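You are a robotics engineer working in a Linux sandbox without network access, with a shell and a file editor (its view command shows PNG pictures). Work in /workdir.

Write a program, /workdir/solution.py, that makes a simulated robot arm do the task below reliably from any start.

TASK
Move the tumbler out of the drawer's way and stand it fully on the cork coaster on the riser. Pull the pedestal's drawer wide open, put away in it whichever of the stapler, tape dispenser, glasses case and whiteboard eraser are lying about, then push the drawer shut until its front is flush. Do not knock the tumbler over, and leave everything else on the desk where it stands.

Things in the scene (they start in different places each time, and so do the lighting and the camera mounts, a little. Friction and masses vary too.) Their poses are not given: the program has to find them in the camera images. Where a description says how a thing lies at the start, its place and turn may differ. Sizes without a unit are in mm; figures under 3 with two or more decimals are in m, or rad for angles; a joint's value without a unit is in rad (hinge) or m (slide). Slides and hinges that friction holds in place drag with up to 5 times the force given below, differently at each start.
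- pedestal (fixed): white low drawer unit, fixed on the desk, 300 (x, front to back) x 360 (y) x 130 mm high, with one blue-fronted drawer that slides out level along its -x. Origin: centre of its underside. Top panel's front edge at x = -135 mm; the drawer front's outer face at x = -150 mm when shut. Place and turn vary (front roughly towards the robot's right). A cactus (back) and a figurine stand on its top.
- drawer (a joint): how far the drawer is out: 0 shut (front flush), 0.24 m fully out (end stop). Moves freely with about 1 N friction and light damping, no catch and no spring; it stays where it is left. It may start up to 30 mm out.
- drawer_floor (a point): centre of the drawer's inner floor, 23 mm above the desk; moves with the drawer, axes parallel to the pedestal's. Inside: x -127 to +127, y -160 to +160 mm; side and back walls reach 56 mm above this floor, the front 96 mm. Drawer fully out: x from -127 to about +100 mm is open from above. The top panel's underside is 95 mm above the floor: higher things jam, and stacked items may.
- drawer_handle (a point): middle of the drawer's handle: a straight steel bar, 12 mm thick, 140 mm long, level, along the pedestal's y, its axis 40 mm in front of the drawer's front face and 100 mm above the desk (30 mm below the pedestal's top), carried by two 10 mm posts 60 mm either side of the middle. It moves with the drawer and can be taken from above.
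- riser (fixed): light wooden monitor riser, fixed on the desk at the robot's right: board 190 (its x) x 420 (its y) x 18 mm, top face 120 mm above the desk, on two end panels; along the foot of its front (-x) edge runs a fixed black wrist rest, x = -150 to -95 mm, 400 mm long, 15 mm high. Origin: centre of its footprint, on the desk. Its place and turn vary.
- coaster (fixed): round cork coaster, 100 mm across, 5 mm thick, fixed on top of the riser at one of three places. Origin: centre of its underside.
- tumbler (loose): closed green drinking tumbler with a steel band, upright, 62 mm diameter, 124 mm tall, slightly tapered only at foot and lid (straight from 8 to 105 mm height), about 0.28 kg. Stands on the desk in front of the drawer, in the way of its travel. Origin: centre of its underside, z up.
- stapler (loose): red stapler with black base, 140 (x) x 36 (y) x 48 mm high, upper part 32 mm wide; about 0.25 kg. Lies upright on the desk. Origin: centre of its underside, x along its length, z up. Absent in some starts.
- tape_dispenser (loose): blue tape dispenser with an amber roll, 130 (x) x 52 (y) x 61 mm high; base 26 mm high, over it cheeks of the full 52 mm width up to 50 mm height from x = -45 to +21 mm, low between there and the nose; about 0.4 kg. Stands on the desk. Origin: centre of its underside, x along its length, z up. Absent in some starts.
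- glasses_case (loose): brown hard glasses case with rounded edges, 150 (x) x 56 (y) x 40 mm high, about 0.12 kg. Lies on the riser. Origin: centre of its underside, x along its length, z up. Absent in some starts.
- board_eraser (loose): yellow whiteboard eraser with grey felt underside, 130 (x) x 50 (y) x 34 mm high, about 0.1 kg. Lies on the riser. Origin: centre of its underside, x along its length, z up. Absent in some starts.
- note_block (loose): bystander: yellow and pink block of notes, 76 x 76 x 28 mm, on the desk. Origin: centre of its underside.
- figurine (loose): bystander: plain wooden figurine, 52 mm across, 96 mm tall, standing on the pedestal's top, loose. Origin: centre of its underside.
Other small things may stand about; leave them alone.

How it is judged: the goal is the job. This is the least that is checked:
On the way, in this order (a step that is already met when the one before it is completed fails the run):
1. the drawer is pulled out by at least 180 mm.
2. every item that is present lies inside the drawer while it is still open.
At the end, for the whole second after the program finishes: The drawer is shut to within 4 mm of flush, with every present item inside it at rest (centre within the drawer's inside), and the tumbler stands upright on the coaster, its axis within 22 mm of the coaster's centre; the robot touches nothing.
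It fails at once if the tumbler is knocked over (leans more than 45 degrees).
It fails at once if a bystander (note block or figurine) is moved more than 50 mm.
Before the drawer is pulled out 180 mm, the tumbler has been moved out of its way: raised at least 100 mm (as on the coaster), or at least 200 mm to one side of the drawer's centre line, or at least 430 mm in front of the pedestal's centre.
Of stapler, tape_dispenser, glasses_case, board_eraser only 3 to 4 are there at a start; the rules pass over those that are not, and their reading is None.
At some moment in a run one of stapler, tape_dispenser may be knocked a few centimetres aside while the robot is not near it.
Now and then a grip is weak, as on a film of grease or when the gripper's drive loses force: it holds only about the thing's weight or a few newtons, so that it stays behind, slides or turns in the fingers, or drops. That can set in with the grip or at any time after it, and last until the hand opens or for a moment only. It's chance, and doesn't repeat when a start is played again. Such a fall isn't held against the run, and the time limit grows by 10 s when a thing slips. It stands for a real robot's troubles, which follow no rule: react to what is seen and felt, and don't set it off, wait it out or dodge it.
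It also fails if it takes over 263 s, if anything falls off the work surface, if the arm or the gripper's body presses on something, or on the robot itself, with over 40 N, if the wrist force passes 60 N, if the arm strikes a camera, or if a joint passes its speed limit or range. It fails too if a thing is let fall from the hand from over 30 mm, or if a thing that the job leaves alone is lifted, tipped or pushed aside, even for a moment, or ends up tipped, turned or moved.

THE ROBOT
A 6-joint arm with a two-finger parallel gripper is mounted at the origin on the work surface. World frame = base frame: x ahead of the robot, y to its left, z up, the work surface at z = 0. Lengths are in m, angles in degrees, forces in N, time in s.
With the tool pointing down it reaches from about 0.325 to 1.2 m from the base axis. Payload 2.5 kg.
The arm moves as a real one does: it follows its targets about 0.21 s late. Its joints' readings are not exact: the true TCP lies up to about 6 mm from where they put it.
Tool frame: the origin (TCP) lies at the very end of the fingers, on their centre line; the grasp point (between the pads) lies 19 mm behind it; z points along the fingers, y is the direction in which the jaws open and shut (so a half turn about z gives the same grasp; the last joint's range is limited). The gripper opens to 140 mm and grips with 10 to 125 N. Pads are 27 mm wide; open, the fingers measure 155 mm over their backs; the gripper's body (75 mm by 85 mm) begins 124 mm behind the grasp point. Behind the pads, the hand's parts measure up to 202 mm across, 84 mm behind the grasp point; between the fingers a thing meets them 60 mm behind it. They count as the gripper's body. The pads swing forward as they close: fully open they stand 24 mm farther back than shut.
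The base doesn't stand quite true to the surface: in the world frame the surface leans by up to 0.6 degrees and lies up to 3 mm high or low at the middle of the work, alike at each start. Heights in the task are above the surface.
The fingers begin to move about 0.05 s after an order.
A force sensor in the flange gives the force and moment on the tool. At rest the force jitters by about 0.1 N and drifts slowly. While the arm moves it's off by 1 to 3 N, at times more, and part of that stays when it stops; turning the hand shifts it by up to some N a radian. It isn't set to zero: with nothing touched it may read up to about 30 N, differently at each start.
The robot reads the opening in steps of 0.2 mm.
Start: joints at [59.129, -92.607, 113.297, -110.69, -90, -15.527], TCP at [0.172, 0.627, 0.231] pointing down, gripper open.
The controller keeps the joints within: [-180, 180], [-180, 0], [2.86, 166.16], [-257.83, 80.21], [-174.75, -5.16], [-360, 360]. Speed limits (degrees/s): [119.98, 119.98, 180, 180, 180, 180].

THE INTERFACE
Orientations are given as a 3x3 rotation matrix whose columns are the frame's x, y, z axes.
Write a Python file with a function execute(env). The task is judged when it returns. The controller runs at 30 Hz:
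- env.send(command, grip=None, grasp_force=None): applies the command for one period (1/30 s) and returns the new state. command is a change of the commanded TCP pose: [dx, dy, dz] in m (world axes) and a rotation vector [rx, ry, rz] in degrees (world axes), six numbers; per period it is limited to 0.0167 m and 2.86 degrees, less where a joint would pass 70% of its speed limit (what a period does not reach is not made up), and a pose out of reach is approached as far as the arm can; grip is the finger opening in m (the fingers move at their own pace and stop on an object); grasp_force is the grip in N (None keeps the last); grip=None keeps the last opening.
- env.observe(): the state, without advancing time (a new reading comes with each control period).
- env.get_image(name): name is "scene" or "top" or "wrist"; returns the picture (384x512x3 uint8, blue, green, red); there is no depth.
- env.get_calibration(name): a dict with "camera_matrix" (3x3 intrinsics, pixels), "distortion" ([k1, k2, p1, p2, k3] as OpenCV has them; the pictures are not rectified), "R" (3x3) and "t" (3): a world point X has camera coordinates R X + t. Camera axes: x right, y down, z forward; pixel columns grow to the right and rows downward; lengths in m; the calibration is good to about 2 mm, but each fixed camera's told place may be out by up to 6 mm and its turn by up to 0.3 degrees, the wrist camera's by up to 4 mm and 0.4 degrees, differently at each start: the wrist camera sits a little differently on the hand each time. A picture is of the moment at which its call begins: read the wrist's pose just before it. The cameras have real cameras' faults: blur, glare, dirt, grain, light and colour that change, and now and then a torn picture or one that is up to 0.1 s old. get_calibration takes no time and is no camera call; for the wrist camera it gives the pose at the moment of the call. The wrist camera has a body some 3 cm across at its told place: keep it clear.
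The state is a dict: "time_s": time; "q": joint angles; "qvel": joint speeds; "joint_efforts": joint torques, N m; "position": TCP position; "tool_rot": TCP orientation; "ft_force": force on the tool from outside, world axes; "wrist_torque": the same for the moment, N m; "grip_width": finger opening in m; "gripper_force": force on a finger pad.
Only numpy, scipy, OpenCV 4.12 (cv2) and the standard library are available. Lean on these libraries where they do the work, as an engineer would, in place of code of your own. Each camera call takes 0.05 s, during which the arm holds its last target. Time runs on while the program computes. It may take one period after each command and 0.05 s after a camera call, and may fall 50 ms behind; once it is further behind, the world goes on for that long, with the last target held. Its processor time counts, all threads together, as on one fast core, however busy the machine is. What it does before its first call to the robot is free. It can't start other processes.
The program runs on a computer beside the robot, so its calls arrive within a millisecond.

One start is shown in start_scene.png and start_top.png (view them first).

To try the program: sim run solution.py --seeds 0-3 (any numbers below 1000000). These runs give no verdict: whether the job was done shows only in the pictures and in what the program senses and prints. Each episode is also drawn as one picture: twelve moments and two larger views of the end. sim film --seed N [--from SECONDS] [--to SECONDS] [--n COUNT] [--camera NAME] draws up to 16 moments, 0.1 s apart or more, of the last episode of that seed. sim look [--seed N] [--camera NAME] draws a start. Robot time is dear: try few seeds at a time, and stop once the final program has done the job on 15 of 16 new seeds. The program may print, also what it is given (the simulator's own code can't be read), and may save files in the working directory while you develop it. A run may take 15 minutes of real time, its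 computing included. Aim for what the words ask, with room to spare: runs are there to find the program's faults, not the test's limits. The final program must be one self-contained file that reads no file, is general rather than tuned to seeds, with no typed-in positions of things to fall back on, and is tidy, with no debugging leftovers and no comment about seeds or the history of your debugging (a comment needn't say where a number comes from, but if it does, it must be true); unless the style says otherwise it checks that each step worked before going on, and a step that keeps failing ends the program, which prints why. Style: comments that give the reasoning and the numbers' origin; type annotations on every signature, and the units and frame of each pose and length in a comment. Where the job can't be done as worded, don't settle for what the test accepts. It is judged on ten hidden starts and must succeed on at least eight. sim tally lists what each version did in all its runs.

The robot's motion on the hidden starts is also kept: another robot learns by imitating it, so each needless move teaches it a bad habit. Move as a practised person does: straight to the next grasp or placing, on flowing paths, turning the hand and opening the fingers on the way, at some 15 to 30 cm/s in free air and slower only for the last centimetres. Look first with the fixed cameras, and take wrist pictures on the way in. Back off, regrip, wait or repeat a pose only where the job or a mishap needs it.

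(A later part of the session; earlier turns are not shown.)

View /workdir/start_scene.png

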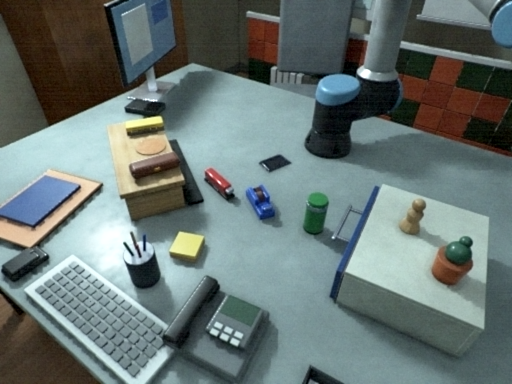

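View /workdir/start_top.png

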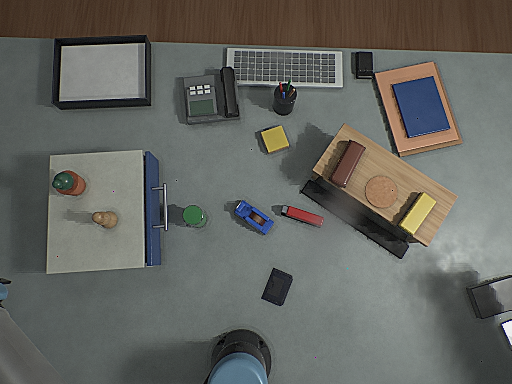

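```bash
cd /workdir; PYTHONPATH=dev python3 - <<'E'
from ed import Ed
with Ed() as r:
    r.between("def tumbled(","def displacement",'''def rolled(kind: Kind) -> list[Kind]:
    """A kind as it is when lying on either of its sides."""
    length, width, height = kind.size
    centred = kind.hull - (0, 0, height / 2)
    return [replace(kind, size=(length, height, width),
                    hull=Rotation.from_euler("x", angle).apply(centred) + (0, 0, width / 2))
            for angle in (-np.pi / 2, np.pi / 2)]


''')
    r("+= tumbled(","+= rolled(")
    r.between("                if thing is not self.tumbler and best.kind","                thing.kind, thing.pose = best","")
    r("(self.tumbler, self.notes, self.front, *self.items, *self.stored)):\n            if other is not thing:\n","(self.tumbler, self.notes, self.front)):\n            if other is not thing:  # their colours are like the items'\n")
    r("[:4], (0.0, 0.02, 0.04))","[:3], (0.0, 0.02, 0.04))")
    r('''def end_offset(view: View, thing: Thing, inward: float) -> float:
    """How far in from where its pose puts it a thing's -x end shows, from -10 mm to `inward`."""''','''def end_offset(view: View, thing: Thing, expected: float) -> float:
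    """How far in from where its pose puts it a thing's -x end shows: the clear edge nearest `expected`."""''')
    r("np.arange(-0.010, inward, 0.001)","np.arange(-0.015, 0.045, 0.001)")
    r('''    return float(offsets[np.argmax(gaussian_filter1d(colours @ thing.kind.colour, 2, order=1, mode="nearest"))])''','''    rise = gaussian_filter1d(colours @ thing.kind.colour, 2, order=1, mode="nearest")
    edges = offsets[find_peaks(rise, height=0.45 * rise.max())[0]]
    return float(min(edges, key=lambda edge: abs(edge - expected), default=offsets[-1]))''')
    r("from scipy.spatial","from scipy.signal import find_peaks\nfrom scipy.spatial")
    r("self.look_at_load(0.015)","self.look_at_load(0.0)");r("self.look_at_load(0.04)","self.look_at_load(self.seated)")
    r("self, inward: float) -> float:","self, expected: float) -> float:");r("*self.load.pose)), inward)","*self.load.pose)), expected)")
    r('''        robot.run(lambda: -robot.jolt @ inward > 10.0)''','''        # Getting the laden drawer going takes force too, so the stop is felt for only near the end.
        robot.run(lambda: np.linalg.norm(robot.position - robot.goal[:3]) < 0.04)
        robot.run(lambda: -robot.jolt @ inward > 10.0)''')
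    r('''        while desk.items:
''','''        while desk.items:
            if desk.pushed_in:
                self.attempt("open the drawer again", self.open_drawer, desk.front)
''')
    r('''    def has_room(''','''    @property
    def pushed_in(self) -> bool:
        """Whether the drawer has been pushed in so far that the longest item would barely pass."""
        return self.out < CASE.size[0] + 0.025

    def has_room(''')
    r("        return self.share_drawer(first)[0] >= LEAST_GAP","        return not self.pushed_in and self.share_drawer(first)[0] >= LEAST_GAP")
    r.between("    def put_away","            self.set_down(item, FLOOR_Z",'''    def put_away(self, item: Thing) -> None:
        """Lay an item in the drawer, or leave it for later if a mishap there has taken its room."""
        desk = self.desk
        if desk.pushed_in and not self.load:
            return
        if self.load or not (desk.is_inside(item) and desk.leaves_room(item)):  # it may have fallen in
            self.pick(item)
            if not self.carry_to_drawer(item):
                self.put_back(item)
                return
''')
    r('''    def shut_drawer''','''    def put_back(self, item: Thing) -> None:
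        """Return the held item to where it was taken from."""
        robot, back = self.robot, shifted(self.taken_at, *self.load.pose)
        robot.halt()
        if np.linalg.norm(robot.goal[:2] - self.taken_at[:2]) > 0.005:
            self.close_in(self.holding_at(back), 0.035, item)
        self.set_down(item, back[2], LET_GO)

    def shut_drawer''')
E
cat solution.py; wc solution.py; awk 'length>120' solution.py
```

```bash
cd /workdir; sed -n 290,800p solution.py
```

```text
"""Tidy the desk: tumbler onto the coaster, loose items into the drawer, drawer shut.

Things are found by colour and size in the fixed cameras, then located to a few
millimetres by fitting their outlines to wrist pictures taken on the way in.

Units and frames: lengths in m, angles in rad, forces in N, times in s, unless a
comment says otherwise. Points and poses are in the world frame unless a comment
names another; here that is the robot's base frame with z measured from the desk
(see TO_BASE). A pose is (x, y, z, yaw). For a thing it is the centre of its
underside and the heading of its x axis. For the hand, which always points down, it
is the TCP and the heading of the tool's x axis. The frame of a pose has z up.
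"""
from __future__ import annotations

import copy
import math
from contextlib import suppress
from dataclasses import dataclass, replace
from functools import partial
from itertools import product
from typing import Any, Callable, Iterable, NamedTuple, Sequence

import cv2
import numpy as np
from numpy.typing import ArrayLike
from scipy.ndimage import gaussian_filter1d
from scipy.optimize import least_squares
from scipy.signal import find_peaks
from scipy.spatial.transform import Rotation

Array = np.ndarray
Region = Callable[[Array], Array]  # says which of some world points (n x 3) lie in it


class StepFailed(Exception):
    """A step cannot be completed; the message says why."""


class Mishap(Exception):
    """A thing slipped, was missed or was bumped; worth a fresh look and another try."""


# ---------------------------------------------------------------- geometry

# World to base frame, homogeneous. The base leans alike at each start; by touch, the
# desk rises 4 mm a metre along x and 9.5 mm a metre along y.
TO_BASE = np.array([[1, 0, 0, 0], [0, 1, 0, 0], [0.004, 0.0095, 1, -0.0025], [0, 0, 0, 1]])


def turn(yaw: float) -> Array:
    """Rotation matrix about the vertical."""
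    c, s = np.cos(yaw), np.sin(yaw)
    return np.array([[c, -s, 0.0], [s, c, 0.0], [0.0, 0.0, 1.0]])


def to_world(pose: Array, points: ArrayLike) -> Array:
    """Points given in the frame of `pose`, in the world frame."""
    return np.asarray(points) @ turn(pose[3]).T + pose[:3]


def to_local(pose: Array, points: ArrayLike) -> Array:
    """World points, in the frame of `pose`."""
    return (np.asarray(points) - pose[:3]) @ turn(pose[3])


def shifted(pose: Array, x: float = 0.0, y: float = 0.0, z: float = 0.0, yaw: float = 0.0) -> Array:
    """`pose` moved along its own axes and turned."""
    return np.append(to_world(pose, (x, y, z)), pose[3] + yaw)


def at_height(pose: Array, z: float) -> Array:
    """`pose` at world height z."""
    return np.array([pose[0], pose[1], z, pose[3]])


def facing(pose: Array, yaw: float) -> Array:
    """`pose`, turned by the half turns that bring its heading nearest to `yaw`."""
    return shifted(pose, yaw=np.pi * round((yaw - pose[3]) / np.pi))


def box(length: float, width: float, low: float, high: float) -> Array:
    """Corners of a box centred on the z axis, between two heights."""
    return np.array(list(product((-length / 2, length / 2), (-width / 2, width / 2), (low, high))))


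def cylinder(diameter: float, low: float, high: float) -> Array:
    """Points on both rims of a cylinder about the z axis."""
    angles = np.linspace(0, 2 * np.pi, 24, endpoint=False)
    return np.array([(diameter / 2 * np.cos(a), diameter / 2 * np.sin(a), z)
                     for a in angles for z in (low, high)])


@dataclass(frozen=True, eq=False)
class Kind:
    """What a thing looks like. Lengths in m, in the thing's own frame."""
    name: str
    size: tuple[float, float, float]    # bounding box: length (x), width (y), height
    colour: tuple[float, float, float]  # weights on log blue, green, red that make it stand out
    hull: Array                         # points whose convex hull is its coloured part
    limits: tuple[float, float] = (0.0, 1.0)  # range of the colour score that counts in a search
    faintest: float = 0.02              # a find that shows less clearly than this is something else


@dataclass(eq=False)
class Thing:
    """A thing of some kind at a world pose."""
    kind: Kind
    pose: Array


def rolled(kind: Kind) -> list[Kind]:
    """A kind as it is when lying on either of its sides."""
    length, width, height = kind.size
    centred = kind.hull - (0, 0, height / 2)
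    return [replace(kind, size=(length, height, width),
                    hull=Rotation.from_euler("x", angle).apply(centred) + (0, 0, width / 2))
            for angle in (-np.pi / 2, np.pi / 2)]


def displacement(thing: Thing, pose: Array) -> float:
    """How far the ends of a thing move, at most, if it goes to `pose` either way round."""
    ends = box(thing.kind.size[0], 0.0, 0.0, 0.0)
    moves = to_world(facing(pose, thing.pose[3]), ends) - to_world(thing.pose, ends)
    return float(np.linalg.norm(moves, axis=1).max())


# Weights that sum to zero make a score that shade does not change, and that a colour
# cast only offsets. WHITE is the red channel alone: the blue front is dark in it.
GREEN = YELLOW = (-0.5, 1.0, -0.5)
BLUE = (1.0, 0.0, -1.0)
RED = (0.3, -1.3, 1.0)
BROWN = (0.3, -1.0, 0.65)
WOOD = (-1.0, 0.0, 1.0)
CORK = (-0.3, -1.0, 1.0)  # redder and a little darker than the wood about it
FELT = (1.0, -0.8, 0.0)   # a little bluer and lighter than the desk
WHITE = (0.0, 0.0, 1.0)

# Sizes are the task's; the coloured parts within them are measured from pictures.
LID = Kind("tumbler", (0.062, 0.062, 0.124), GREEN, cylinder(0.054, 0.114, 0.124))
TUMBLER = replace(LID, hull=np.vstack([cylinder(0.062, 0.006, 0.1), LID.hull]))
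COASTER = Kind("coaster", (0.100, 0.100, 0.005), CORK, cylinder(0.100, 0.0, 0.005), (-1.0, 1.0))
RISER = Kind("riser", (0.190, 0.420, 0.120), WOOD, box(0.190, 0.420, 0.102, 0.120), (0.0, 0.6))
# Of the pedestal only the top panel's front edge is fitted.
PANEL = Kind("pedestal", (0.285, 0.360, 0.130), WHITE, box(0.080, 0.280, 0.118, 0.130) - (0.1025, 0, 0))
FRONT = Kind("drawer front", (0.015, 0.352, 0.119), BLUE, box(0.015, 0.352, 0.006, 0.119), (0.0, 0.6), 0.005)
FRONT_TOP = replace(FRONT, hull=box(0.015, 0.352, 0.118, 0.119))
NOTES = Kind("note block", (0.076, 0.076, 0.028), WOOD, box(0.076, 0.076, 0.014, 0.028))
# The stapler's box is centred on its red arm, and is long enough for the hinge to be at either end.
STAPLER = Kind("stapler", (0.160, 0.036, 0.048), RED, box(0.117, 0.032, 0.025, 0.048), faintest=0.17)
TAPE = Kind("tape dispenser", (0.130, 0.052, 0.061), BLUE,
            np.vstack([box(0.126, 0.051, 0.0, 0.026), box(0.066, 0.052, 0.026, 0.050)]), faintest=0.13)
CASE = Kind("glasses case", (0.150, 0.056, 0.040), BROWN,
            np.vstack([box(0.146, 0.054, 0.010, 0.030), box(0.136, 0.040, 0.0, 0.040)]), faintest=0.03)
ERASER = Kind("eraser", (0.130, 0.050, 0.034), YELLOW, box(0.130, 0.050, 0.010, 0.032), faintest=0.03)
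# Upside down, the eraser shows only its felt.
FELT_UP = Kind("eraser", ERASER.size, FELT, box(0.130, 0.050, 0.024, 0.034), (-1.0, 1.0), 0.02)


# ---------------------------------------------------------------- vision

class View:
    """A rectified picture with the pose of the camera that took it."""

    def __init__(self, image: Array, calibration: dict[str, Any]) -> None:
        matrix = np.asarray(calibration["camera_matrix"], float)
        if np.any(calibration["distortion"]):
            image = cv2.undistort(image, matrix, np.asarray(calibration["distortion"], float))
        # The 15 grey levels keep the grain in dark places from passing for colour.
        self.log = np.log(cv2.GaussianBlur(image.astype(np.float32), (0, 0), 0.7) + 15)
        self.projection = matrix @ np.column_stack([calibration["R"], calibration["t"]]) @ TO_BASE
        self.focal = matrix[0, 0]
        self.usable = np.pad(np.ones(np.subtract(image.shape[:2], 8), np.uint8), 4)

    def allow_for(self, error: Array) -> None:
        """Correct for a camera that puts things this far (world vector) from their true places."""
        self.projection[:, 3] += self.projection[:, :3] @ error

    def project(self, points: Array) -> Array:
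        """Pixels (column, row) of world points."""
        rays = points @ self.projection[:, :3].T + self.projection[:, 3]
        return rays[:, :2] / np.maximum(rays[:, 2:], 0.01)

    def pixels_per_metre(self, point: Array) -> float:
        """The picture's scale at a world point."""
        return self.focal / max(self.projection[2] @ np.append(point, 1.0), 0.05)

    def cover(self, points: Array) -> Array:
        """The polygon of pixels that the convex hull of these world points covers."""
        return cv2.convexHull(self.project(points).round().astype(np.int32))

    def hide(self, points: Array) -> None:
        """Keep searches and fits off the pixels that the hull of these world points covers."""
        hull = self.cover(points)
        cv2.fillConvexPoly(self.usable, hull, 0)
        cv2.polylines(self.usable, [hull], True, 0, 7)

    def score(self, kind: Kind) -> Array:
        """How much more each pixel has of a kind's colour than the desk, which fills most of the picture."""
        score = cv2.transform(self.log, np.array([kind.colour], np.float32))
        return np.clip(score - np.median(score[::8, ::8]), *kind.limits)


def sample(image: Array, pixels: Array) -> Array:
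    """The image's values at a 2-d array of (column, row) positions."""
    return cv2.remap(image, pixels.astype(np.float32), None, cv2.INTER_LINEAR,
                     borderMode=cv2.BORDER_REPLICATE)


def search(view: View, kind: Kind, centre: Array, radius: float, allowed: Region | None) -> Array:
    """Rough world pose of the patch that looks most like `kind`.

    Looks within `radius` of the world point `centre`, in the `allowed` region, for a
    thing standing at that point's height. A patch is rated by the weakest of its four
    sides, so longer or wider things of the same colour score nothing.
    """
    cell, rim = 0.004, 3  # m a cell, about a pixel of the fixed cameras; cells across a side strip
    nx, ny = (int(s / cell / 2) * 2 + 1 for s in np.ptp(kind.hull, axis=0)[:2])
    dx, dy = nx // 2 + rim, ny // 2 + rim
    half = int(radius / cell)
    edge = max(dx, dy) + rim
    steps = np.arange(-half, half + 1) * cell
    grid = np.stack([*np.meshgrid(steps, steps), np.zeros((steps.size,) * 2)], axis=-1)
    mask = np.linalg.norm(grid, axis=-1) <= radius
    if allowed:
        mask &= allowed(grid.reshape(-1, 3) + centre[:3]).reshape(mask.shape)
    score = view.score(kind) * view.usable
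    level = kind.hull[:, 2].mean()

    def window(image: Array, x: int = 0, y: int = 0) -> Array:
        return image[edge + y:edge + y + steps.size, edge + x:edge + x + steps.size]

    best = (np.append(centre[:3], 0.0), 0.0)
    for yaw in np.linspace(0, np.pi, max(18, max(nx, ny) // 2), endpoint=False):
        # A plan view turned by yaw, in which the thing would be an upright rectangle.
        frame = np.append(centre[:3], yaw)
        corner = to_world(frame, (-(half + edge) * cell, -(half + edge) * cell, level))
        plane = np.vstack([np.column_stack([turn(yaw)[:, :2] * cell, corner]), (0, 0, 1)])
        plan = cv2.warpPerspective(score, view.projection @ plane, (steps.size + 2 * edge,) * 2,
                                   flags=cv2.INTER_LINEAR | cv2.WARP_INVERSE_MAP)
        ends, sides = cv2.blur(plan, (rim, ny)), cv2.blur(plan, (nx, rim))
        around = np.maximum(np.maximum(window(ends, x=dx), window(ends, x=-dx)),
                            np.maximum(window(sides, y=dy), window(sides, y=-dy)))
        spin = cv2.getRotationMatrix2D((half, half), np.degrees(yaw), 1.0)
        _, rating, _, (i, j) = cv2.minMaxLoc(window(cv2.blur(plan, (nx, ny))) - around,
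                                             cv2.warpAffine(mask.astype(np.uint8), spin, mask.shape))
        if rating > best[1]:
            best = (shifted(frame, steps[i], steps[j]), rating)
    return best[0]


def outline(view: View, thing: Thing) -> tuple[Array, Array]:
    """80 points on a thing's silhouette (its own frame) and their outward normals (picture)."""
    pixels = view.project(to_world(thing.pose, thing.kind.hull))
    ring = cv2.convexHull(pixels.astype(np.float32), returnPoints=False)[:, 0]
    ring = np.append(ring, ring[0])
    edges = np.diff(pixels[ring], axis=0)
    lengths = np.linalg.norm(edges, axis=1) + 1e-9
    along = np.interp((np.arange(80) + 0.5) / 80 * lengths.sum(),
                      np.append(0, np.cumsum(lengths)), np.arange(ring.size))
    index, share = along.astype(int), (along % 1)[:, None]
    points = (1 - share) * thing.kind.hull[ring[index]] + share * thing.kind.hull[ring[index + 1]]
    return points, (edges[:, ::-1] * (1, -1) / lengths[:, None])[index]


def find_edges(view: View, thing: Thing, reach: float) -> tuple[Array, Array, Array]:
    """Where the thing's colour ends, within `reach` (m) of its expected outline.

    Returns outline points (thing's frame), their normals and the edge pixels found.
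    """
    points, normals = outline(view, thing)
    world = to_world(thing.pose, points)
    span = int(reach * view.pixels_per_metre(world.mean(axis=0))) + 3
    offsets = np.arange(-span, span + 0.1, 0.25)
    lines = view.project(world)[:, None] + offsets[:, None] * normals[:, None]
    fall = -gaussian_filter1d(sample(view.log, lines) @ thing.kind.colour, 3, order=1, mode="nearest")
    usable = sample(view.usable, lines)
    # Of two like edges the nearer wins; one far weaker than the others is grain.
    peak = np.argmax(fall * usable * np.exp(-0.5 * (offsets / span) ** 2), axis=1)
    rows = np.arange(len(points))
    strength = fall[rows, peak] * usable[rows, peak] * usable[:, offsets.size // 2]
    keep = strength > max(0.2 * np.percentile(strength, 85), 1e-3)
    return points[keep], normals[keep], lines[rows, peak][keep]


def fit(views: Sequence[View], thing: Thing, reach: float = 0.012) -> tuple[Array, float]:
    """Slide and turn a thing until its outline lies on the colour edges in the views.

    Returns its world pose and the share of its unhidden outline that has an edge within 1.5 px.
    """
    start = thing.pose
    change = np.zeros(3)  # world x and y, and yaw

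    def moved(by: Array) -> Array:
        return start + (by[0], by[1], 0.0, by[2])

    def misses(by: Array) -> Array:
        gaps = [np.sum((view.project(to_world(moved(by), points)) - pixels) * normals, axis=1)
                for view, (points, normals, pixels) in zip(views, edges)]
        # The last three terms hold still what the outline leaves free, like a disc's yaw.
        return np.concatenate([*gaps, by / (0.01, 0.01, 0.1)])

    for share in (1.0, 0.5, 0.2):
        edges = [find_edges(view, Thing(thing.kind, moved(change)), reach * share) for view in views]
        change = least_squares(misses, change, loss="soft_l1", f_scale=0.7,
                               x_scale=(0.01, 0.01, 0.1), max_nfev=8).x
< truncated lines 306-1107 >
...# Getting the laden drawer going takes force too, so the stop is felt for only near the end.
        robot.run(lambda: np.linalg.norm(robot.position - robot.goal[:3]) < 0.04)
        robot.run(lambda: -robot.jolt @ inward > 10.0)  # twice the most that the slide drags
        robot.brake()
        desk.slide_to(HANDLE_X - to_local(desk.front_at(0.0), robot.position)[0])
        self.leave_handle()
        if desk.out > 0.0035:
            raise Mishap(f"it is still {desk.out * 1000:.0f} mm out")

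    # Looking on the way.

    def sight(self, thing: Thing, radius: float = 0.0, frames: int = 5) -> tuple[Array, View]:
        """A thing's pose by the wrist camera, sought within `radius`, and the view that gave it.

        Pictures are taken without stopping until two agree, which a torn or late one does not.
        """
        model = Thing(LID, thing.pose) if thing.kind is TUMBLER else thing  # from above only its lid is sharp
        poses = []
        for _ in range(frames):
            view = self.robot.wrist_view(self.load)
            pose, share = fit([view], model, 0.015)
            if radius and share < 0.8:
                rough = Thing(model.kind, facing(search(view, model.kind, model.pose, radius, None), model.pose[3]))
                pose, share = max((pose, share), fit([view], rough, 0.015), key=lambda result: result[1])
            # The desk may not fill this picture, so the colour is only compared with what lies beside it.
            edge = contrast(view, Thing(replace(model.kind, limits=(-1.0, 1.0)), pose))
            if share > 0.4 and edge > model.kind.faintest / 3:
                if any(np.linalg.norm(pose[:2] - other[:2]) < 0.004 for other in poses):
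                    return pose, view
                poses.append(pose)
            self.robot.step()
            self.robot.step()
        raise Mishap(f"the {thing.kind.name} is not where it should be")

    def look_at_load(self, expected: float) -> float:
        """The load's `end_offset` by the wrist camera."""
        view = self.robot.wrist_view()
        return end_offset(view, Thing(self.load.kind, shifted(self.robot.pose, *self.load.pose)), expected)

    def sag(self) -> float:
        """How far the load has slid or turned since it was taken; a greasy grip slides unfelt.

        The camera sees the far end at a slant of about 2 in 3, so that end seems to
        move along by two thirds of what it sinks, or rises as the near end sinks.
        """
        return 1.5 * abs(self.look_at_load(self.seated) - self.seated)

    def align_cameras(self, view: View, tumbler_at_first: Thing) -> None:
        """Measure the cameras' errors on the tumbler just gripped, given a wrist view from over it."""
        robot, desk = self.robot, self.desk
        # The pads have centred it, so whatever it seems to be off centre is the wrist camera's error.
        lid, share = fit([robot.wrist_view()], Thing(LID, desk.tumbler.pose))
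        if share > 0.5:
            robot.wrist_error = float(to_local(robot.pose, lid[:3])[1])
        error = turn(robot.pose[3])[:, 1] * robot.wrist_error
        view.allow_for(error)
        stood_at = desk.tumbler.pose[:3] - error
        robot.camera_errors = [fit([first], Thing(LID, tumbler_at_first.pose))[0][:3] - stood_at
                               for first in desk.first_views]
        for thing in (desk.riser, desk.notes, *desk.items):  # found in both fixed views
            thing.pose[:3] -= np.mean(robot.camera_errors, axis=0)
        for thing in (desk.coaster, desk.front):  # found mainly in the top view
            thing.pose[:3] -= robot.camera_errors[0]
        # From over the tumbler both ends of the drawer's front show, which they do not from over the handle.
        pose, share = fit_front(view, desk.front.pose, 0.015)
        if share > 0.4:
            desk.front.pose = pose

    def watch_for_knocks(self, items: Sequence[Thing]) -> None:
        """Check on items with the fixed cameras; done while the arm waits for the fingers anyway."""
        if knockable(items):
            self.robot.step()  # sets the fingers going
            views = self.robot.fixed_views()
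            if self.desk.note_knocks(views, knockable(items)):
                self.desk.note_knocks(views, items)  # it may have pushed the others

    # Moves that the steps share.

    def travel(self, target: Array, but: Thing | None = None) -> None:
        """Queue the lowest straight crossing to over the pose `target`, ending no lower than it."""
        robot, start = self.robot, self.robot.goal
        obstacles = self.desk.obstacles(but)
        shares = np.linspace(0, 1, 2 + int(np.linalg.norm(target[:2] - start[:2]) / 0.03))
        needs = np.zeros(len(shares))  # least height of the TCP at each share of the way
        for i, share in enumerate(shares):
            pose = at_height(start + share * (target - start), 0.0)
            parts = hand(pose, robot.width if self.load else 0.1)[:3]
            if self.load:
                parts.append(solid(Thing(self.load.kind, shifted(pose, *self.load.pose))))
            needs[i] = max((b.high + HEADROOM - a.low for a, b in product(parts, obstacles)
                            if side_gap(a, b) < HEADROOM), default=0.0)
        needs[0], needs[-1] = max(needs[0], start[2]), max(needs[-1], target[2])
        # Of the sloping lines that clear all of these, take the one that is lowest on average.
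        firsts = np.linspace(needs[0], needs.max(), 12)
        lasts = np.max((needs[1:] - firsts[:, None] * (1 - shares[1:])) / shares[1:], axis=1)
        best = np.argmin(np.where(lasts < needs.max() + 0.005, firsts + lasts, np.inf))
        speed = CARRY if self.load else FAST
        robot.move(at_height(start, firsts[best]), speed)
        robot.move(at_height(target, lasts[best]), speed)

    def close_in(self, target: Array, height: float, but: Thing | None = None,
                 opening: float | None = None) -> None:
        """Cross to `height` over the pose `target`, setting the fingers on the way, and start down.

        Returns as the crossing ends, which is the time for pictures: the camera then
        moves along its line of sight, so a late picture hardly shifts what lies below.
        """
        robot, leaving = self.robot, self.robot.goal[2]
        self.travel(shifted(target, z=height), but)
        robot.move(shifted(target, z=height), FAST)
        robot.move(target, NEAR)
        if opening is not None:
            # Not before the fingers are up and clear of what they last let go of.
            robot.run(lambda: robot.position[2] > leaving - 0.015)
            robot.opening = opening
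        robot.run(lambda: np.linalg.norm(robot.position[:2] - target[:2]) < 0.01
                  and abs(robot.sent[3] - target[3]) < 0.01 and robot.position[2] < target[2] + height + 0.02)

    def reach_for(self, thing: Thing) -> View:
        """Bring the open fingers down about a thing; returns the wrist view that guided them."""
        robot = self.robot
        planned, opening = self.desk.grasp(thing)
        self.close_in(planned, solid(thing).high + 0.11 - planned[2], opening=opening)
        expected = Thing(thing.kind, thing.pose)
        thing.pose, view = self.sight(thing, 0.07)
        if thing is self.desk.tumbler:
            thing.pose[3] = expected.pose[3]  # it is round
            grasp = np.append(thing.pose[:2], planned[2:])
        else:
            grasp, robot.opening = self.desk.grasp(thing)
        if displacement(expected, thing.pose) > 0.018:  # too far to make up on the way down
            robot.halt()
            self.close_in(grasp, robot.goal[2] - grasp[2])
        robot.steer(grasp)
        robot.run()
        return view

    def pick(self, item: Thing) -> None:
        """Take an item, unless it is in the hand already."""
        if not self.load:
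            self.reach_for(item)
            self.robot.opening = 0.0
            self.watch_for_knocks(self.desk.stored)
            self.take(item)

    def take(self, thing: Thing) -> None:
        """Close on the thing between the fingers and start to lift it."""
        robot, desk = self.robot, self.desk
        robot.grip(thing.kind.size[1])
        robot.may_stop = lambda: self.regrip_pose(thing) is not None
        self.taken_at = robot.goal.copy()
        x, _, z = to_local(robot.goal, thing.pose[:3])
        self.load = Thing(thing.kind, np.array([x, 0.0, z, 0.0]))  # the jaws centre and align it
        self.seated = self.look_at_load(0.0)
        # One end may lie under the handle or the top panel: then it is drawn out as it starts to rise.
        overhang = desk.panel() if desk.in_drawer(thing.pose[None, :3])[0] else desk.drawer_face(desk.out)[1]
        short = 0.015 - side_gap(solid(thing), overhang)
        if short > 0 and solid(thing).high < HANDLE_Z:
            outward = -turn(desk.front.pose[3])[:2, 0]
            robot.move(robot.goal + (*outward * short, 0.017, 0.0), NEAR, ramp=8)
        # Straight up by the depth of the grip, so that a thing that stays behind is not dragged over.
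        robot.move(at_height(robot.goal, max(robot.goal[2] + HEADROOM, solid(thing).high + 0.02)), CARRY)

    def holding_at(self, place: Array) -> Array:
        """Pose of the hand that holds the load 8 mm over the pose `place`, from where it creeps."""
        return shifted(place, *((0.0, 0.0, 0.008) - self.load.pose[:3]))

    def set_down(self, thing: Thing, level: float, spread: float) -> None:
        """Lower the load onto the surface at height `level`, open by `spread`, and see where it is."""
        robot = self.robot
        robot.may_stop = lambda: False
        standing = level - self.load.pose[2]  # height of the TCP when the load stands on the surface
        lowest = at_height(robot.goal, standing - 0.005)  # the fingertips are still clear of it
        could_slide = 0.8 * (thing.kind.size[2] + self.load.pose[2])  # most of the grip's depth
        robot.move(lowest, CREEP, ramp=6)
        robot.run(lambda: robot.sent[2] < standing + could_slide + 0.01)
        robot.faltered |= self.sag() > 0.0065
        robot.run(lambda: robot.jolt[2] > TOUCH or (robot.faltered and robot.sent[2] < standing + could_slide))
        if robot.jolt[2] <= TOUCH:  # it may hang lower than it was taken, so creep from here
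            robot.halt()
            robot.move(lowest, CREEP, ramp=6)
            robot.run(lambda: robot.jolt[2] > TOUCH)
        robot.brake()
        if robot.position[2] > standing + could_slide:
            raise Mishap("it came down on something")
        thing.pose, self.load = at_height(shifted(robot.goal, *self.load.pose), level), None
        robot.opening, robot.held_width = robot.width + spread, None
        self.watch_for_knocks([item for item in self.desk.items if item is not thing])
        robot.release(robot.opening)
        robot.move(at_height(robot.goal, max(solid(thing).high, FLOOR_Z + TAPE.size[2]) + HEADROOM), FAST)
        robot.run(lambda: robot.position[2] > standing + 0.005)
        seen = self.sight(thing)[0]
        if thing.kind is TUMBLER or displacement(thing, seen) > 0.008:  # else the hand knows it better
            thing.pose = seen

    def take_handle(self) -> None:
        """Close the fingers about the drawer's handle from above."""
        robot, desk = self.robot, self.desk
        self.close_in(handle_grasp(desk.front.pose), 0.14, opening=HANDLE_OPENING)
        desk.note_drawer(*self.sight(desk.front))
        robot.steer(handle_grasp(desk.front.pose))
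        robot.run()
        # A millimetre of play: the arm's path is never quite parallel to the slide, and a clamped bar binds.
        robot.set_fingers(BAR + 0.001)
        self.watch_for_knocks(desk.items)

    def leave_handle(self) -> None:
        """Let go of the handle, and measure on the way up how far the drawer is out."""
        robot, desk = self.robot, self.desk
        robot.release(HANDLE_OPENING)
        robot.move(at_height(robot.goal, PANEL.size[2] + HEADROOM), NEAR)
        robot.run(lambda: robot.position[2] > HANDLE_Z - 0.012)
        desk.note_drawer(*self.sight(desk.front))

    # After a mishap.

    def regrip_pose(self, thing: Thing) -> Array | None:
        """Pose of the hand, about below it, in which the load can be stood down; None if there is no room."""
        here = self.robot.sent
        if np.linalg.norm(here[:2] - self.taken_at[:2]) < 0.005:
            return self.taken_at
        level = self.desk.landing(thing, shifted(here, *self.load.pose))
        return None if level is None else at_height(here, level - self.load.pose[2])

    def recover(self, thing: Thing) -> None:
        """Get back to where a step can start again: with a good grip, or knowing where the thing is."""
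        robot, desk = self.robot, self.desk
        if robot.holding:
            down = self.regrip_pose(thing) if robot.faltered else None
            if down is None:
                robot.move(shifted(robot.goal, z=HEADROOM), NEAR)
                robot.run()
                self.watch_for_knocks(desk.stored)
                return
            robot.may_stop = lambda: False
            if down is self.taken_at:
                robot.brake()
            # Briskly to just over where it will touch: it may be sliding still, or held fast again.
            robot.steer(at_height(down, min(robot.position[2], down[2] + self.sag() + 0.008)))
            robot.move(down, CREEP, ramp=6)
            if robot.run(lambda: robot.jolt[2] > TOUCH):
                robot.brake()
            thing.pose, self.load = shifted(down, *self.load.pose), None
            robot.release(robot.width + 0.012)
            robot.move(down, NEAR)
            robot.run()
            self.take(thing)
            return
        self.load = None
        robot.release(HANDLE_OPENING if thing is desk.front else max(robot.opening, thing.kind.size[1] + 0.012))
        # From this height the wrist camera sees all about, the more so with the fingers spread.
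        robot.move(at_height(robot.goal, max(robot.goal[2], 0.28)), FAST)
        robot.run(lambda: robot.position[2] > 0.25)
        robot.opening = 0.11
        robot.run()
        views = [robot.wrist_view(), *robot.fixed_views(3)]
        if thing is desk.front or np.linalg.norm(robot.goal[:2] - desk.front.pose[:2]) < 0.2:
            desk.find_drawer(views[0])  # a falling thing may have pushed it
        if thing is not desk.front:
            desk.note_knocks(views, [item for item in desk.items + desk.stored if item is not thing])
            desk.find_fallen(views, thing, robot.goal)


def execute(env: Any) -> None:
    """Do the task, or stop and say why it cannot be finished."""
    cv2.setNumThreads(1)  # all threads' time is charged, so more of them only cost
    try:
        Job(env).run()
        print("Done.")
    except StepFailed as reason:
        print(f"Stopped: {reason}.")
 1377  9020 73761 solution.py
```

```text
    start = thing.pose
    change = np.zeros(3)  # world x and y, and yaw

    def moved(by: Array) -> Array:
        return start + (by[0], by[1], 0.0, by[2])

    def misses(by: Array) -> Array:
        gaps = [np.sum((view.project(to_world(moved(by), points)) - pixels) * normals, axis=1)
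                for view, (points, normals, pixels) in zip(views, edges)]
        # The last three terms hold still what the outline leaves free, like a disc's yaw.
        return np.concatenate([*gaps, by / (0.01, 0.01, 0.1)])

    for share in (1.0, 0.5, 0.2):
        edges = [find_edges(view, Thing(thing.kind, moved(change)), reach * share) for view in views]
        change = least_squares(misses, change, loss="soft_l1", f_scale=0.7,
                               x_scale=(0.01, 0.01, 0.1), max_nfev=8).x
    found = Thing(thing.kind, moved(change))
    unhidden = sum(int(sample(view.usable, view.project(to_world(found.pose, outline(view, found)[0]))[None]).sum())
                   for view in views)
    return found.pose, np.sum(np.abs(misses(change)[:-3]) < 1.5) / max(unhidden, 30)


def contrast(view: View, thing: Thing) -> float:
    """How far the thing's colour drops across two thirds or more of its outline."""
    points, normals = outline(view, thing)
    across = np.array([-3.0, -2.0, 2.0, 3.0])  # px outwards, clear of the blur
    lines = view.project(to_world(thing.pose, points))[:, None] + across[:, None] * normals[:, None]
    values = sample(view.score(thing.kind), lines)
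    seen = sample(view.usable, lines).all(axis=1)
    return float(np.percentile(values[seen] @ -np.sign(across) / 2, 33)) if seen.sum() > 20 else 0.0


def blue_part(view: View, pose: Array) -> Thing:
    """The drawer's front at a pose, as this view shows it: from behind, only its top is blue."""
    camera = -np.linalg.solve(view.projection[:, :3], view.projection[:, 3])
    return Thing(FRONT if to_local(pose, camera)[0] < 0 else FRONT_TOP, pose)


def fit_front(view: View, pose: Array, reach: float) -> tuple[Array, float]:
    """`fit` the drawer's front, then centre it between its ends, which are too short to steer a fit."""
    pose, share = fit([view], blue_part(view, pose), reach)
    width = round(FRONT.size[1] * 1000)
    ys = np.arange(-width // 2 - 70, width // 2 + 71) / 1000  # the middle may be up to 70 mm off
    grid = to_world(pose, list(product((-0.003, 0.0, 0.003), ys, [FRONT.size[2]])))
    blueness = sample(view.log, view.project(grid).reshape(3, -1, 2)).mean(axis=0) @ BLUE
    rise = gaussian_filter1d(blueness, 4, order=1, mode="nearest")
    return shifted(pose, y=(np.argmax(rise[:-width] - rise[width:]) - 70) / 1000), share


def end_offset(view: View, thing: Thing, expected: float) -> float:
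    """How far in from where its pose puts it a thing's -x end shows: the clear edge nearest `expected`."""
    hull = LID.hull if thing.kind is TUMBLER else thing.kind.hull
    end = hull[hull[:, 0] < hull[:, 0].min() + 0.001]
    offsets = np.arange(-0.015, 0.045, 0.001)
    # Three lines along its top, on the side that the finger's link leaves in view.
    grid = list(product(end[0, 0] + offsets, end[:, 1].mean() - np.arange(3) * 0.004, [end[:, 2].max()]))
    colours = sample(view.log, view.project(to_world(thing.pose, grid)).reshape(-1, 3, 2)).mean(axis=1)
    rise = gaussian_filter1d(colours @ thing.kind.colour, 2, order=1, mode="nearest")
    edges = offsets[find_peaks(rise, height=0.45 * rise.max())[0]]
    return float(min(edges, key=lambda edge: abs(edge - expected), default=offsets[-1]))


def judge(views: Sequence[View], thing: Thing, together: bool = False) -> tuple[Thing, float]:
    """Fit a candidate in the views that show it; returns it and how clearly the best two do.

    Each camera's told pose is a little out, so each rates its own fit. If they must
    fit `together`, the rating also tells whether the candidate's height is right.
    """
    fits = [fit([view], thing) for view in views]
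    ratings = [share * contrast(view, Thing(thing.kind, pose)) for view, (pose, share) in zip(views, fits)]
    showing = [view for view, rating in zip(views, ratings) if rating > 0.3 * max(ratings)]
    pose, share = fit(showing or views, thing)
    return Thing(thing.kind, pose), float(np.mean(sorted(ratings)[-2:]) * (share if together else 1.0))


def locate(views: Sequence[View], kind: Kind, centre: Array, radius: float,
           allowed: Region | None = None) -> tuple[Thing, float]:
    """The best candidate (see `search`) and how clearly it shows (see `judge`).

    Every view proposes one, so that one camera makes up for glare or the arm in another.
    """
    finds = [(Thing(kind, np.append(centre[:3], 0.0)), 0.0)]
    for view in views:
        rough = Thing(kind, search(view, kind, centre, radius, allowed))
        thing, rating = judge(views, Thing(kind, fit([view], rough, 0.02)[0]))
        if not allowed or allowed(thing.pose[None, :3])[0]:
            finds.append((thing, rating))
    return max(finds, key=lambda find: find[1])


def rim_votes(view: View, kind: Kind, centres: Array) -> Array:
    """For each world point, how much of a disc's rim shows about it (-1 to 1).

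    Every stretch of rim has one vote however strong its edge, so a faint but whole
    circle beats the shadows beside it.
    """
    rim = kind.hull[1::2]
    score = cv2.GaussianBlur(view.score(kind), (0, 0), 0.7)
    inner, outer = (view.project((centres[:, None] + rim * (k, k, 1)).reshape(-1, 3)).reshape(len(centres), -1, 2)
                    for k in (0.9, 1.14))
    votes = np.tanh((sample(score, inner) - sample(score, outer)) / 0.04)
    return np.mean(votes * sample(view.usable, inner) * sample(view.usable, outer), axis=1)


# ---------------------------------------------------------------- clearances

class Solid(NamedTuple):
    """An upright box in the world frame, its sides grown by `radius` (a cylinder has only that)."""
    x: float
    y: float
    yaw: float
    length: float
    width: float
    low: float
    high: float
    radius: float = 0.0


def block(pose: Array, length: float, width: float, low: float, high: float, radius: float = 0.0) -> Solid:
    """A solid centred on `pose`, between two heights above it."""
    x, y, z, yaw = pose.tolist()
    return Solid(x, y, yaw, length, width, z + low, z + high, radius)


def solid(thing: Thing) -> Solid:
    """The room that a thing takes up."""
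    length, width, height = thing.kind.size
    if thing.kind is TUMBLER:
        return block(thing.pose, 0.0, 0.0, 0.0, height, width / 2)
    return block(thing.pose, length, width, 0.0, height)


def corners(s: Solid) -> Array:
    """World corners of a solid's bounding box."""
    return to_world(np.array([s.x, s.y, 0.0, s.yaw]),
                    box(s.length + 2 * s.radius, s.width + 2 * s.radius, s.low, s.high))


def side_gap(a: Solid, b: Solid) -> float:
    """Gap between two solids seen from above, by separating axes; negative if they overlap."""
    c, s = abs(math.cos(a.yaw - b.yaw)), abs(math.sin(a.yaw - b.yaw))
    dx, dy, gaps = b.x - a.x, b.y - a.y, []
    for p, q in ((a, b), (b, a)):
        ux, uy = math.cos(p.yaw), math.sin(p.yaw)
        gaps.append(abs(dx * ux + dy * uy) - (p.length + c * q.length + s * q.width) / 2)
        gaps.append(abs(dy * ux - dx * uy) - (p.width + s * q.length + c * q.width) / 2)
    return max(gaps) - a.radius - b.radius


def clearance(parts: Iterable[Solid], obstacles: Iterable[Solid]) -> float:
    """Least side gap between the parts and those obstacles that they do not pass over."""
    return min((side_gap(a, b) for a, b in product(parts, obstacles) if a.low < b.high + 0.003), default=1.0)


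def hand(pose: Array, opening: float) -> list[Solid]:
    """The hand at a TCP pose: pads, finger links, body and wrist camera."""
    # The task gives 155 mm over the pads and 202 mm over the links at a 140 mm opening.
    # The pads' length and the links' least width are measured from pictures.
    return [block(pose, 0.027, opening + 0.015, 0.0, 0.06),
            block(pose, 0.039, opening + 0.062, 0.06, 0.14),
            block(pose, 0.075, max(0.13, opening + 0.045), 0.14, 0.4),
            block(shifted(pose, 0.081, 0.017), 0.035, 0.035, 0.2, 0.24)]


# ---------------------------------------------------------------- the robot

PERIOD = 1 / 30             # s, the controller's
RAMP = 14                   # periods over which a move gains or sheds its speed
FAST, CARRY, NEAR = 0.28, 0.25, 0.14  # m/s: empty, laden, and while closing in on something
CREEP = 0.013               # m/s into a contact: the force peaks at about 2 N for each mm/s
TURN_RATE = np.radians(62)  # rad/s: with the base's swing, within 70% of the last joint's limit
INNER_REACH = 0.335         # m from the base axis: the task's 0.325 and a margin
TOUCH, BUMP = 5.0, 18.0     # N of sudden force, above the sensor's 3 N: a contact, and a collision
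GRIP = 18.0                 # N a pad: several times the heaviest item's weight


class Robot:
    """Flowing moves, the fingers and the cameras.

    Moves are queued as changes of pose per period. Each starts to gain speed as the
    one before it slows down, which rounds the corner between them.
    """

    def __init__(self, env: Any) -> None:
        self.env = env
        self.state = env.observe()
        self.sent = self.pose  # the pose last commanded
        self.goal = self.pose  # the pose at the end of the queue
        self.queue = np.zeros((0, 4))
        self.last_ramp = RAMP
        self.rest_force = np.array(self.state["ft_force"], float)
        self.jolt = np.zeros(3)  # world axes: the force on the tool, less the sensor's drift
        self.opening = self.width
        self.held_width: float | None = None
        self.weak_for = 0        # periods for which the pads have been short of their force
        self.faltered = False    # whether they ever were in this grip, so that the load may have slid
        self.may_stop: Callable[[], bool] = lambda: False  # whether a weak grip can be renewed here
        self.camera_errors = [np.zeros(3), np.zeros(3)]    # top and scene: seen less true position
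        self.wrist_error = 0.0                             # the same for the wrist camera, along the hand's y

    @property
    def position(self) -> Array:
        """Measured position of the TCP."""
        return np.linalg.solve(TO_BASE, np.append(self.state["position"], 1.0))[:3]

    @property
    def pose(self) -> Array:
        """Measured pose of the hand."""
        tool_x = np.asarray(self.state["tool_rot"])[:, 0]
        return np.append(self.position, math.atan2(tool_x[1], tool_x[0]))

    @property
    def width(self) -> float:
        """Measured finger opening."""
        return self.state["grip_width"]

    @property
    def holding(self) -> bool:
        """Whether the thing last gripped still keeps the fingers apart."""
        return self.held_width is not None and self.width > self.held_width - 0.008

    def move(self, pose: Array, speed: float, ramp: int = RAMP, at_once: bool = False) -> None:
        """Queue a straight move to a pose; `at_once` lays it over the moves under way."""
        change = pose - self.goal
        seconds = max(np.linalg.norm(change[:3]) / speed, abs(change[3]) / TURN_RATE)
        if seconds < 1e-4:
            return
        profile = np.convolve(np.ones(math.ceil(seconds / PERIOD)), np.hanning(ramp + 2)[1:-1])
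        first = 0 if at_once else max(0, len(self.queue) - min(ramp, self.last_ramp) + 1)
        self.queue = np.pad(self.queue, ((0, max(0, first + profile.size - len(self.queue))), (0, 0)))
        self.queue[first:first + profile.size] += np.outer(profile / profile.sum(), change)
        self.goal, self.last_ramp = pose.copy(), ramp

    def steer(self, pose: Array) -> None:
        """Bend the moves under way so that they end at this pose."""
        self.move(pose, NEAR, ramp=8, at_once=True)

    def step(self) -> None:
        """Send one period of the queue and read the sensors."""
        self.queue = self.queue[1:]
        target = self.goal - self.queue.sum(axis=0)
        target[:2] *= max(1.0, INNER_REACH / np.linalg.norm(target[:2]))  # bend round the base
        # Stay inside the controller's limits per period, as it drops whatever exceeds them.
        change = target - self.sent
        change /= max(1.0, np.linalg.norm(change[:3]) / 0.0135, abs(change[3]) / 0.045)
        self.sent += change
        self.state = self.env.send([*TO_BASE[:3, :3] @ change[:3], 0.0, 0.0, np.degrees(change[3])],
                                   grip=self.opening, grasp_force=GRIP)
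        self.jolt = np.asarray(self.state["ft_force"]) - self.rest_force
        # Follows the drift in about half a second, but never so fast that a contact passes for drift.
        self.rest_force += 0.06 * np.clip(self.jolt, -TOUCH, TOUCH)
        weak = self.holding and self.state["gripper_force"] < 0.75 * GRIP
        self.weak_for = self.weak_for + 1 if weak else 0
        # A lapse may fall between two readings, but the pads come back from it harder than before.
        self.faltered |= weak or (self.holding and self.state["gripper_force"] > 1.3 * GRIP)

    def run(self, until: Callable[[], bool] = lambda: False) -> bool:
        """Follow the queue until the arm has arrived, or until a condition holds (then True)."""
        settling, at_first = 0, np.linalg.norm(self.jolt)
        while not until():
            if not len(self.queue):
                settling += 1
                if settling > 15 or np.linalg.norm(self.position - self.sent[:3]) < 0.0015:
                    return False
            self.step()
            if self.held_width is not None and not self.holding:
                self.opening, self.held_width = self.held_width + 0.012, None
                if self.sent[2] < self.position[2]:  # do not come down on it
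                    self.brake()
                raise Mishap("it slipped out of the fingers")
            if self.weak_for >= 3 and self.may_stop():
                raise Mishap("the grip went weak")
            # Closing pads press a thing onto the desk; that force is no bump, as it does not grow.
            if np.linalg.norm(self.jolt) > max(BUMP, at_first + TOUCH) and not until():
                self.brake()
                raise Mishap("the hand bumped into something")
        return True

    def halt(self) -> None:
        """Drop the queued moves; the arm's own lag smooths the stop."""
        self.queue, self.goal = self.queue[:0], self.sent.copy()

    def brake(self) -> None:
        """Stop short: take the target, which runs ahead, back to the arm, and ease any contact."""
        self.halt()
        self.goal[:3] = self.position + 0.0004 * self.jolt / max(np.linalg.norm(self.jolt), TOUCH)
        for _ in range(3):
            self.step()

    def set_fingers(self, opening: float) -> None:
        """Drive the fingers to an opening and wait until they get there or stall."""
        self.opening, widths = opening, []
        while len(widths) < 40 and abs(self.width - opening) > 0.002:
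            self.step()
            widths.append(self.width)
            if len(widths) > 3 and np.ptp(widths[-3:]) < 0.0005:
                break

    def grip(self, width: float) -> None:
        """Close on something that should be `width` across."""
        self.set_fingers(0.0)
        if abs(self.width - width) > 0.018:  # a thing taken for upright may be lying on its side
            raise Mishap(f"the fingers closed to {self.width * 1000:.0f} mm, not {width * 1000:.0f} mm")
        self.held_width, self.faltered = self.width, False

    def release(self, opening: float) -> None:
        """Let go, opening the fingers this far."""
        self.held_width = None
        self.set_fingers(opening)

    def fixed_views(self, frames: int = 1) -> list[View]:
        """Top and scene views; the median of several frames removes tears and grain."""
        views = []
        for name, error in zip(("top", "scene"), self.camera_errors):
            images = [self.env.get_image(name) for _ in range(frames)]
            image = np.median(images, axis=0).astype(np.uint8) if frames > 1 else images[0]
            views.append(View(image, self.env.get_calibration(name)))
            views[-1].allow_for(error)
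        return views

    def wrist_view(self, load: Thing | None = None) -> View:
        """A wrist view, less what the hand and its load (pose in the hand's frame) cover."""
        self.state = self.env.observe()
        pose, calibration = self.pose, self.env.get_calibration("wrist")
        view = View(self.env.get_image("wrist"), calibration)
        view.allow_for(turn(pose[3])[:, 1] * self.wrist_error)
        for side in (-1, 1):  # pad and links, sized to cover them in the pictures
            finger = shifted(pose, y=side * (self.width / 2 + 0.004))
            view.hide(to_world(finger, box(0.022, 0.008, 0.003, 0.07)))
            view.hide(np.vstack([to_world(shifted(finger, y=side * 0.014), box(0.024, 0.034, 0.075, 0.09)),
                                 to_world(shifted(pose, y=side * 0.04), box(0.03, 0.07, 0.15, 0.17))]))
        view.hide(to_world(pose, box(0.03, 0.085, 0.14, 0.17)))
        if load:
            view.hide(to_world(shifted(pose, *load.pose), load.kind.hull))
        return view


# ---------------------------------------------------------------- the desk

# The drawer, from the task's figures, in the frame of its blue front: x runs into the pedestal.
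HANDLE_X, HANDLE_Z, BAR = -0.0475, 0.100, 0.012  # the bar's axis and its thickness
FLOOR_X, FLOOR_Z = 0.1345, 0.023  # centre of the inner floor
INSIDE = (0.254, 0.320, 0.095)    # the floor's length and width, and the height over it
PANEL_X = 0.150                   # centre of the top panel when the drawer is shut
FULL_PULL = 0.232                 # 8 mm short of the end stop, so that the pull never strikes it
WIDE_OPEN = 0.200                 # an item that allows less than this is moved aside first
LEAST_PULL = 0.186                # the task's 180 mm and a margin
HANDLE_OPENING = 0.038            # centres a finger in the 34 mm between bar and front
HEADROOM = 0.030                  # kept over and beside things in passing; covers the rounded corners
ROW_GAP, LEAST_GAP = 0.021, 0.015  # between items in the drawer: a 7.5 mm finger and room for error
WALL_GAP = 0.008                  # more beside a wall, which does not give way as an item does
LET_GO = 0.008                    # the fingers open by this much to leave an item


class Desk:
    """What is where, and what follows from that for the hand."""

    def __init__(self, views: Sequence[View]) -> None:
        """Find everything in the top and scene views."""
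        self.first_views = views
        # The riser is sought all over the desk's right half and the pedestal all over its left.
        self.riser = self.need(RISER, np.array([0.55, -0.35, 0.0]), 0.35)
        self.riser.pose = facing(self.riser.pose, math.atan2(self.riser.pose[1], self.riser.pose[0]))
        self.front = self.need(FRONT, np.array([0.55, 0.3, 0.0]), 0.35)
        # The pedestal hides most of the front from the scene camera, so the top view settles it.
        self.front.pose = fit_front(views[0], facing(self.front.pose, np.pi / 2), 0.02)[0]
        self.out = 0.015  # how far the drawer is out: the middle of its starting range, until measured
        self.out = self.drawer_out(views[0], self.front.pose)
        self.tumbler = self.need(TUMBLER, shifted(self.front.pose, -0.16), 0.2,
                                 lambda points: np.abs(to_local(self.front.pose, points)[:, 1]) < 0.17)
        self.notes = locate(views, NOTES, np.array([0.6, 0.0, 0.0]), 0.35, self.on_desk)[0]
        board = at_height(self.riser.pose, RISER.size[2])
        self.items = self.present((CASE, ERASER), board, 0.2, partial(self.on_riser, margin=0.035))
        self.coaster = self.find_coaster(board)
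        for view, thing in product(views, (self.notes, self.riser)):
            view.hide(to_world(thing.pose, thing.kind.hull))  # in warm light, parts of these look red
        self.items += self.present((STAPLER, TAPE), np.array([0.5, -0.1, 0.0]), 0.45,
                                   lambda points: self.on_desk(points) & ~self.on_riser(points, -0.03))
        self.stored: list[Thing] = []  # items pass to this list as they are put away
        self.askew: list[Thing] = []   # those of the stored that are not where the hand laid them
        self.clutter = self.map_clutter()

    # Seeing.

    def need(self, kind: Kind, centre: Array, radius: float, allowed: Region | None = None) -> Thing:
        """Locate a thing that has to be there."""
        thing, rating = locate(self.first_views, kind, centre, radius, allowed)
        if rating < kind.faintest:
            raise Mishap(f"the {kind.name} is not to be seen")
        return thing

    def present(self, kinds: Sequence[Kind], centre: Array, radius: float, allowed: Region) -> list[Thing]:
        """Locate those of these kinds that are there."""
        finds = [locate(self.first_views, kind, centre, radius, allowed) for kind in kinds]
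        return [thing for thing, rating in finds if rating > thing.kind.faintest]

    def find_coaster(self, board: Array) -> Thing:
        """Find the coaster on the riser, given the pose of the board's top."""
        for view, item in product(self.first_views, self.items):
            view.hide(to_world(item.pose, item.kind.hull))
        xs, ys = (np.arange(-s, s, 0.004) for s in np.subtract(RISER.size[:2], COASTER.size[0]) / 2)
        centres = to_world(board, list(product(xs, ys, [0.0])))
        top, scene = (rim_votes(view, COASTER, centres).reshape(xs.size, ys.size) for view in self.first_views)
        # The slanting scene view may be 12 mm out, so its votes count that far about.
        votes = top + 0.3 * scene + 0.7 * cv2.dilate(scene, np.ones((7, 7)))
        if votes.max() < 0.6:
            raise Mishap("the coaster is not to be seen")
        return Thing(COASTER, np.append(centres[np.argmax(votes)], 0.0))

    def map_clutter(self) -> Array:
        """Mask of the edges in the first top view that may belong to things the task does not name."""
        top = self.first_views[0]
        shade = cv2.GaussianBlur(top.log.mean(axis=2), (0, 0), 1.2)
        edges = (cv2.morphologyEx(shade, cv2.MORPH_GRADIENT, np.ones((3, 3))) > 0.12).astype(np.uint8)
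        for known in map(solid, (self.tumbler, *self.items)):
            # Their shadows reach about as far as they are high.
            cv2.fillConvexPoly(edges, top.cover(corners(known._replace(radius=known.radius + 0.04))), 0)
        return edges

    def drawer_out(self, view: View, front: Array) -> float:
        """How far the drawer is out, from the top panel's edge and the front's pose in the same view."""
        panel = fit([view], Thing(PANEL, shifted(front, PANEL_X + self.out)), 0.02)[0]
        return float(to_local(front, to_world(panel, (-PANEL.size[0] / 2, 0, 0)))[0] - FRONT.size[0] / 2)

    def note_drawer(self, seen: Array, view: View) -> None:
        """Take in the front's pose as seen in a view; only its travel along the slide counts."""
        self.slide_to(-to_local(self.front_at(0.0), seen[:3])[0])
        if self.out < 0.05:  # so narrow a gap is measured within the picture, free of the camera's errors
            self.out = self.drawer_out(view, seen)

    def find_drawer(self, view: View) -> None:
        """Find the drawer's front anywhere along its travel."""
        fronts = [blue_part(view, self.front_at(out)) for out in np.arange(0.0, 0.245, 0.004)]
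        pose, share = fit([view], max(fronts, key=partial(contrast, view)))
        if share > 0.4:
            self.note_drawer(pose, view)

    def note_knocks(self, views: Sequence[View], items: Iterable[Thing]) -> bool:
        """Look for items close to where they were; returns whether one has moved."""
        moved = False
        for item in items:
            found, rating = locate(views, item.kind, item.pose, 0.08)
            # Up to 14 mm may be the cameras' disagreement or a late picture.
            if rating > max(1.5 * item.kind.faintest, 0.07) and displacement(item, found.pose) > 0.014:
                item.pose, moved = facing(found.pose, item.pose[3]), True
                if item in self.stored and item not in self.askew:
                    self.askew.append(item)
        return moved

    def find_fallen(self, views: Sequence[View], thing: Thing, near: Array) -> None:
        """Find a thing anew about a point, whichever way up; the first view is the wrist's."""
        for view, other in product(views, (self.tumbler, self.notes, self.front)):
            if other is not thing:  # their colours are like the items'
                view.hide(to_world(other.pose, other.kind.hull))
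        ways_up = [[thing.kind]]
        if thing is not self.tumbler:
            ways_up[0] += rolled(thing.kind)
        if thing.kind is ERASER:
            ways_up.append([FELT_UP])  # faint and easily mistaken, so tried only if no yellow shows
        for kinds in ways_up:
            finds = [locate(views[:1], kind, at_height(near, level), 0.22, region)
                     for kind, (level, region) in product(kinds, self.levels())]
            # One view hardly tells how it lies or whether it is on top of something; all three do.
            # The plainest reading is kept unless another fits clearly better.
            rated = []
            for (found, _), lift in product(sorted(finds, key=lambda find: -find[1])[:3], (0.0, 0.02, 0.04)):
                raised, rating = judge(views, Thing(found.kind, shifted(found.pose, z=lift)), together=True)
                if fit(views[:1], raised)[1] > 0.6:
                    rated.append((rating * (0.75 if lift else 1.0) * (1.0 if found.kind is kinds[0] else 0.9), raised))
            rating, best = max(rated, key=lambda pair: pair[0], default=(0.0, thing))
            if rating > kinds[0].faintest / 2:
                thing.kind, thing.pose = best.kind, best.pose
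                return
        raise Mishap(f"the {thing.kind.name} is not to be seen")

    # Regions.

    def on_riser(self, points: Array, margin: float = 0.0) -> Array:
        """Which points lie over the riser's board, at least `margin` from its edges."""
        limits = np.divide(RISER.size[:2], 2) - margin
        return np.all(np.abs(to_local(self.riser.pose, points)[:, :2]) < limits, axis=1)

    def in_drawer(self, points: Array) -> Array:
        """Which points lie over the drawer's floor."""
        floor = shifted(self.front.pose, FLOOR_X)
        return np.all(np.abs(to_local(floor, points)[:, :2]) < np.divide(INSIDE[:2], 2), axis=1)

    def on_desk(self, points: Array) -> Array:
        """Which points lie over the open desk."""
        x, y, _ = to_local(self.front.pose, points).T
        return ~self.on_riser(points) & ((x < -0.02) | (np.abs(y) > 0.19))

    def levels(self) -> list[tuple[float, Region]]:
        """Height and extent of each surface that a thing may rest on."""
        return [(0.0, self.on_desk), (RISER.size[2], self.on_riser), (FLOOR_Z, self.in_drawer)]

    def is_bare(self, there: Solid) -> bool:
        """Whether the desk under a solid, and a finger's room about it, was free of unnamed things."""
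        footprint = self.first_views[0].cover(corners(there._replace(high=0.0, radius=there.radius + 0.02)))
        return cv2.countNonZero(cv2.fillConvexPoly(np.zeros_like(self.clutter), footprint, 1) & self.clutter) < 5

    def is_inside(self, item: Thing) -> bool:
        """Whether an item lies wholly within the drawer and low enough for it to shut."""
        return bool(self.in_drawer(to_world(item.pose, 0.95 * item.kind.hull)).all()
                    and solid(item).high < FLOOR_Z + INSIDE[2] - 0.015)

    # Room to move.

    def front_at(self, out: float) -> Array:
        """Pose of the drawer's front when the drawer is `out`."""
        return shifted(self.front.pose, self.out - out)
```

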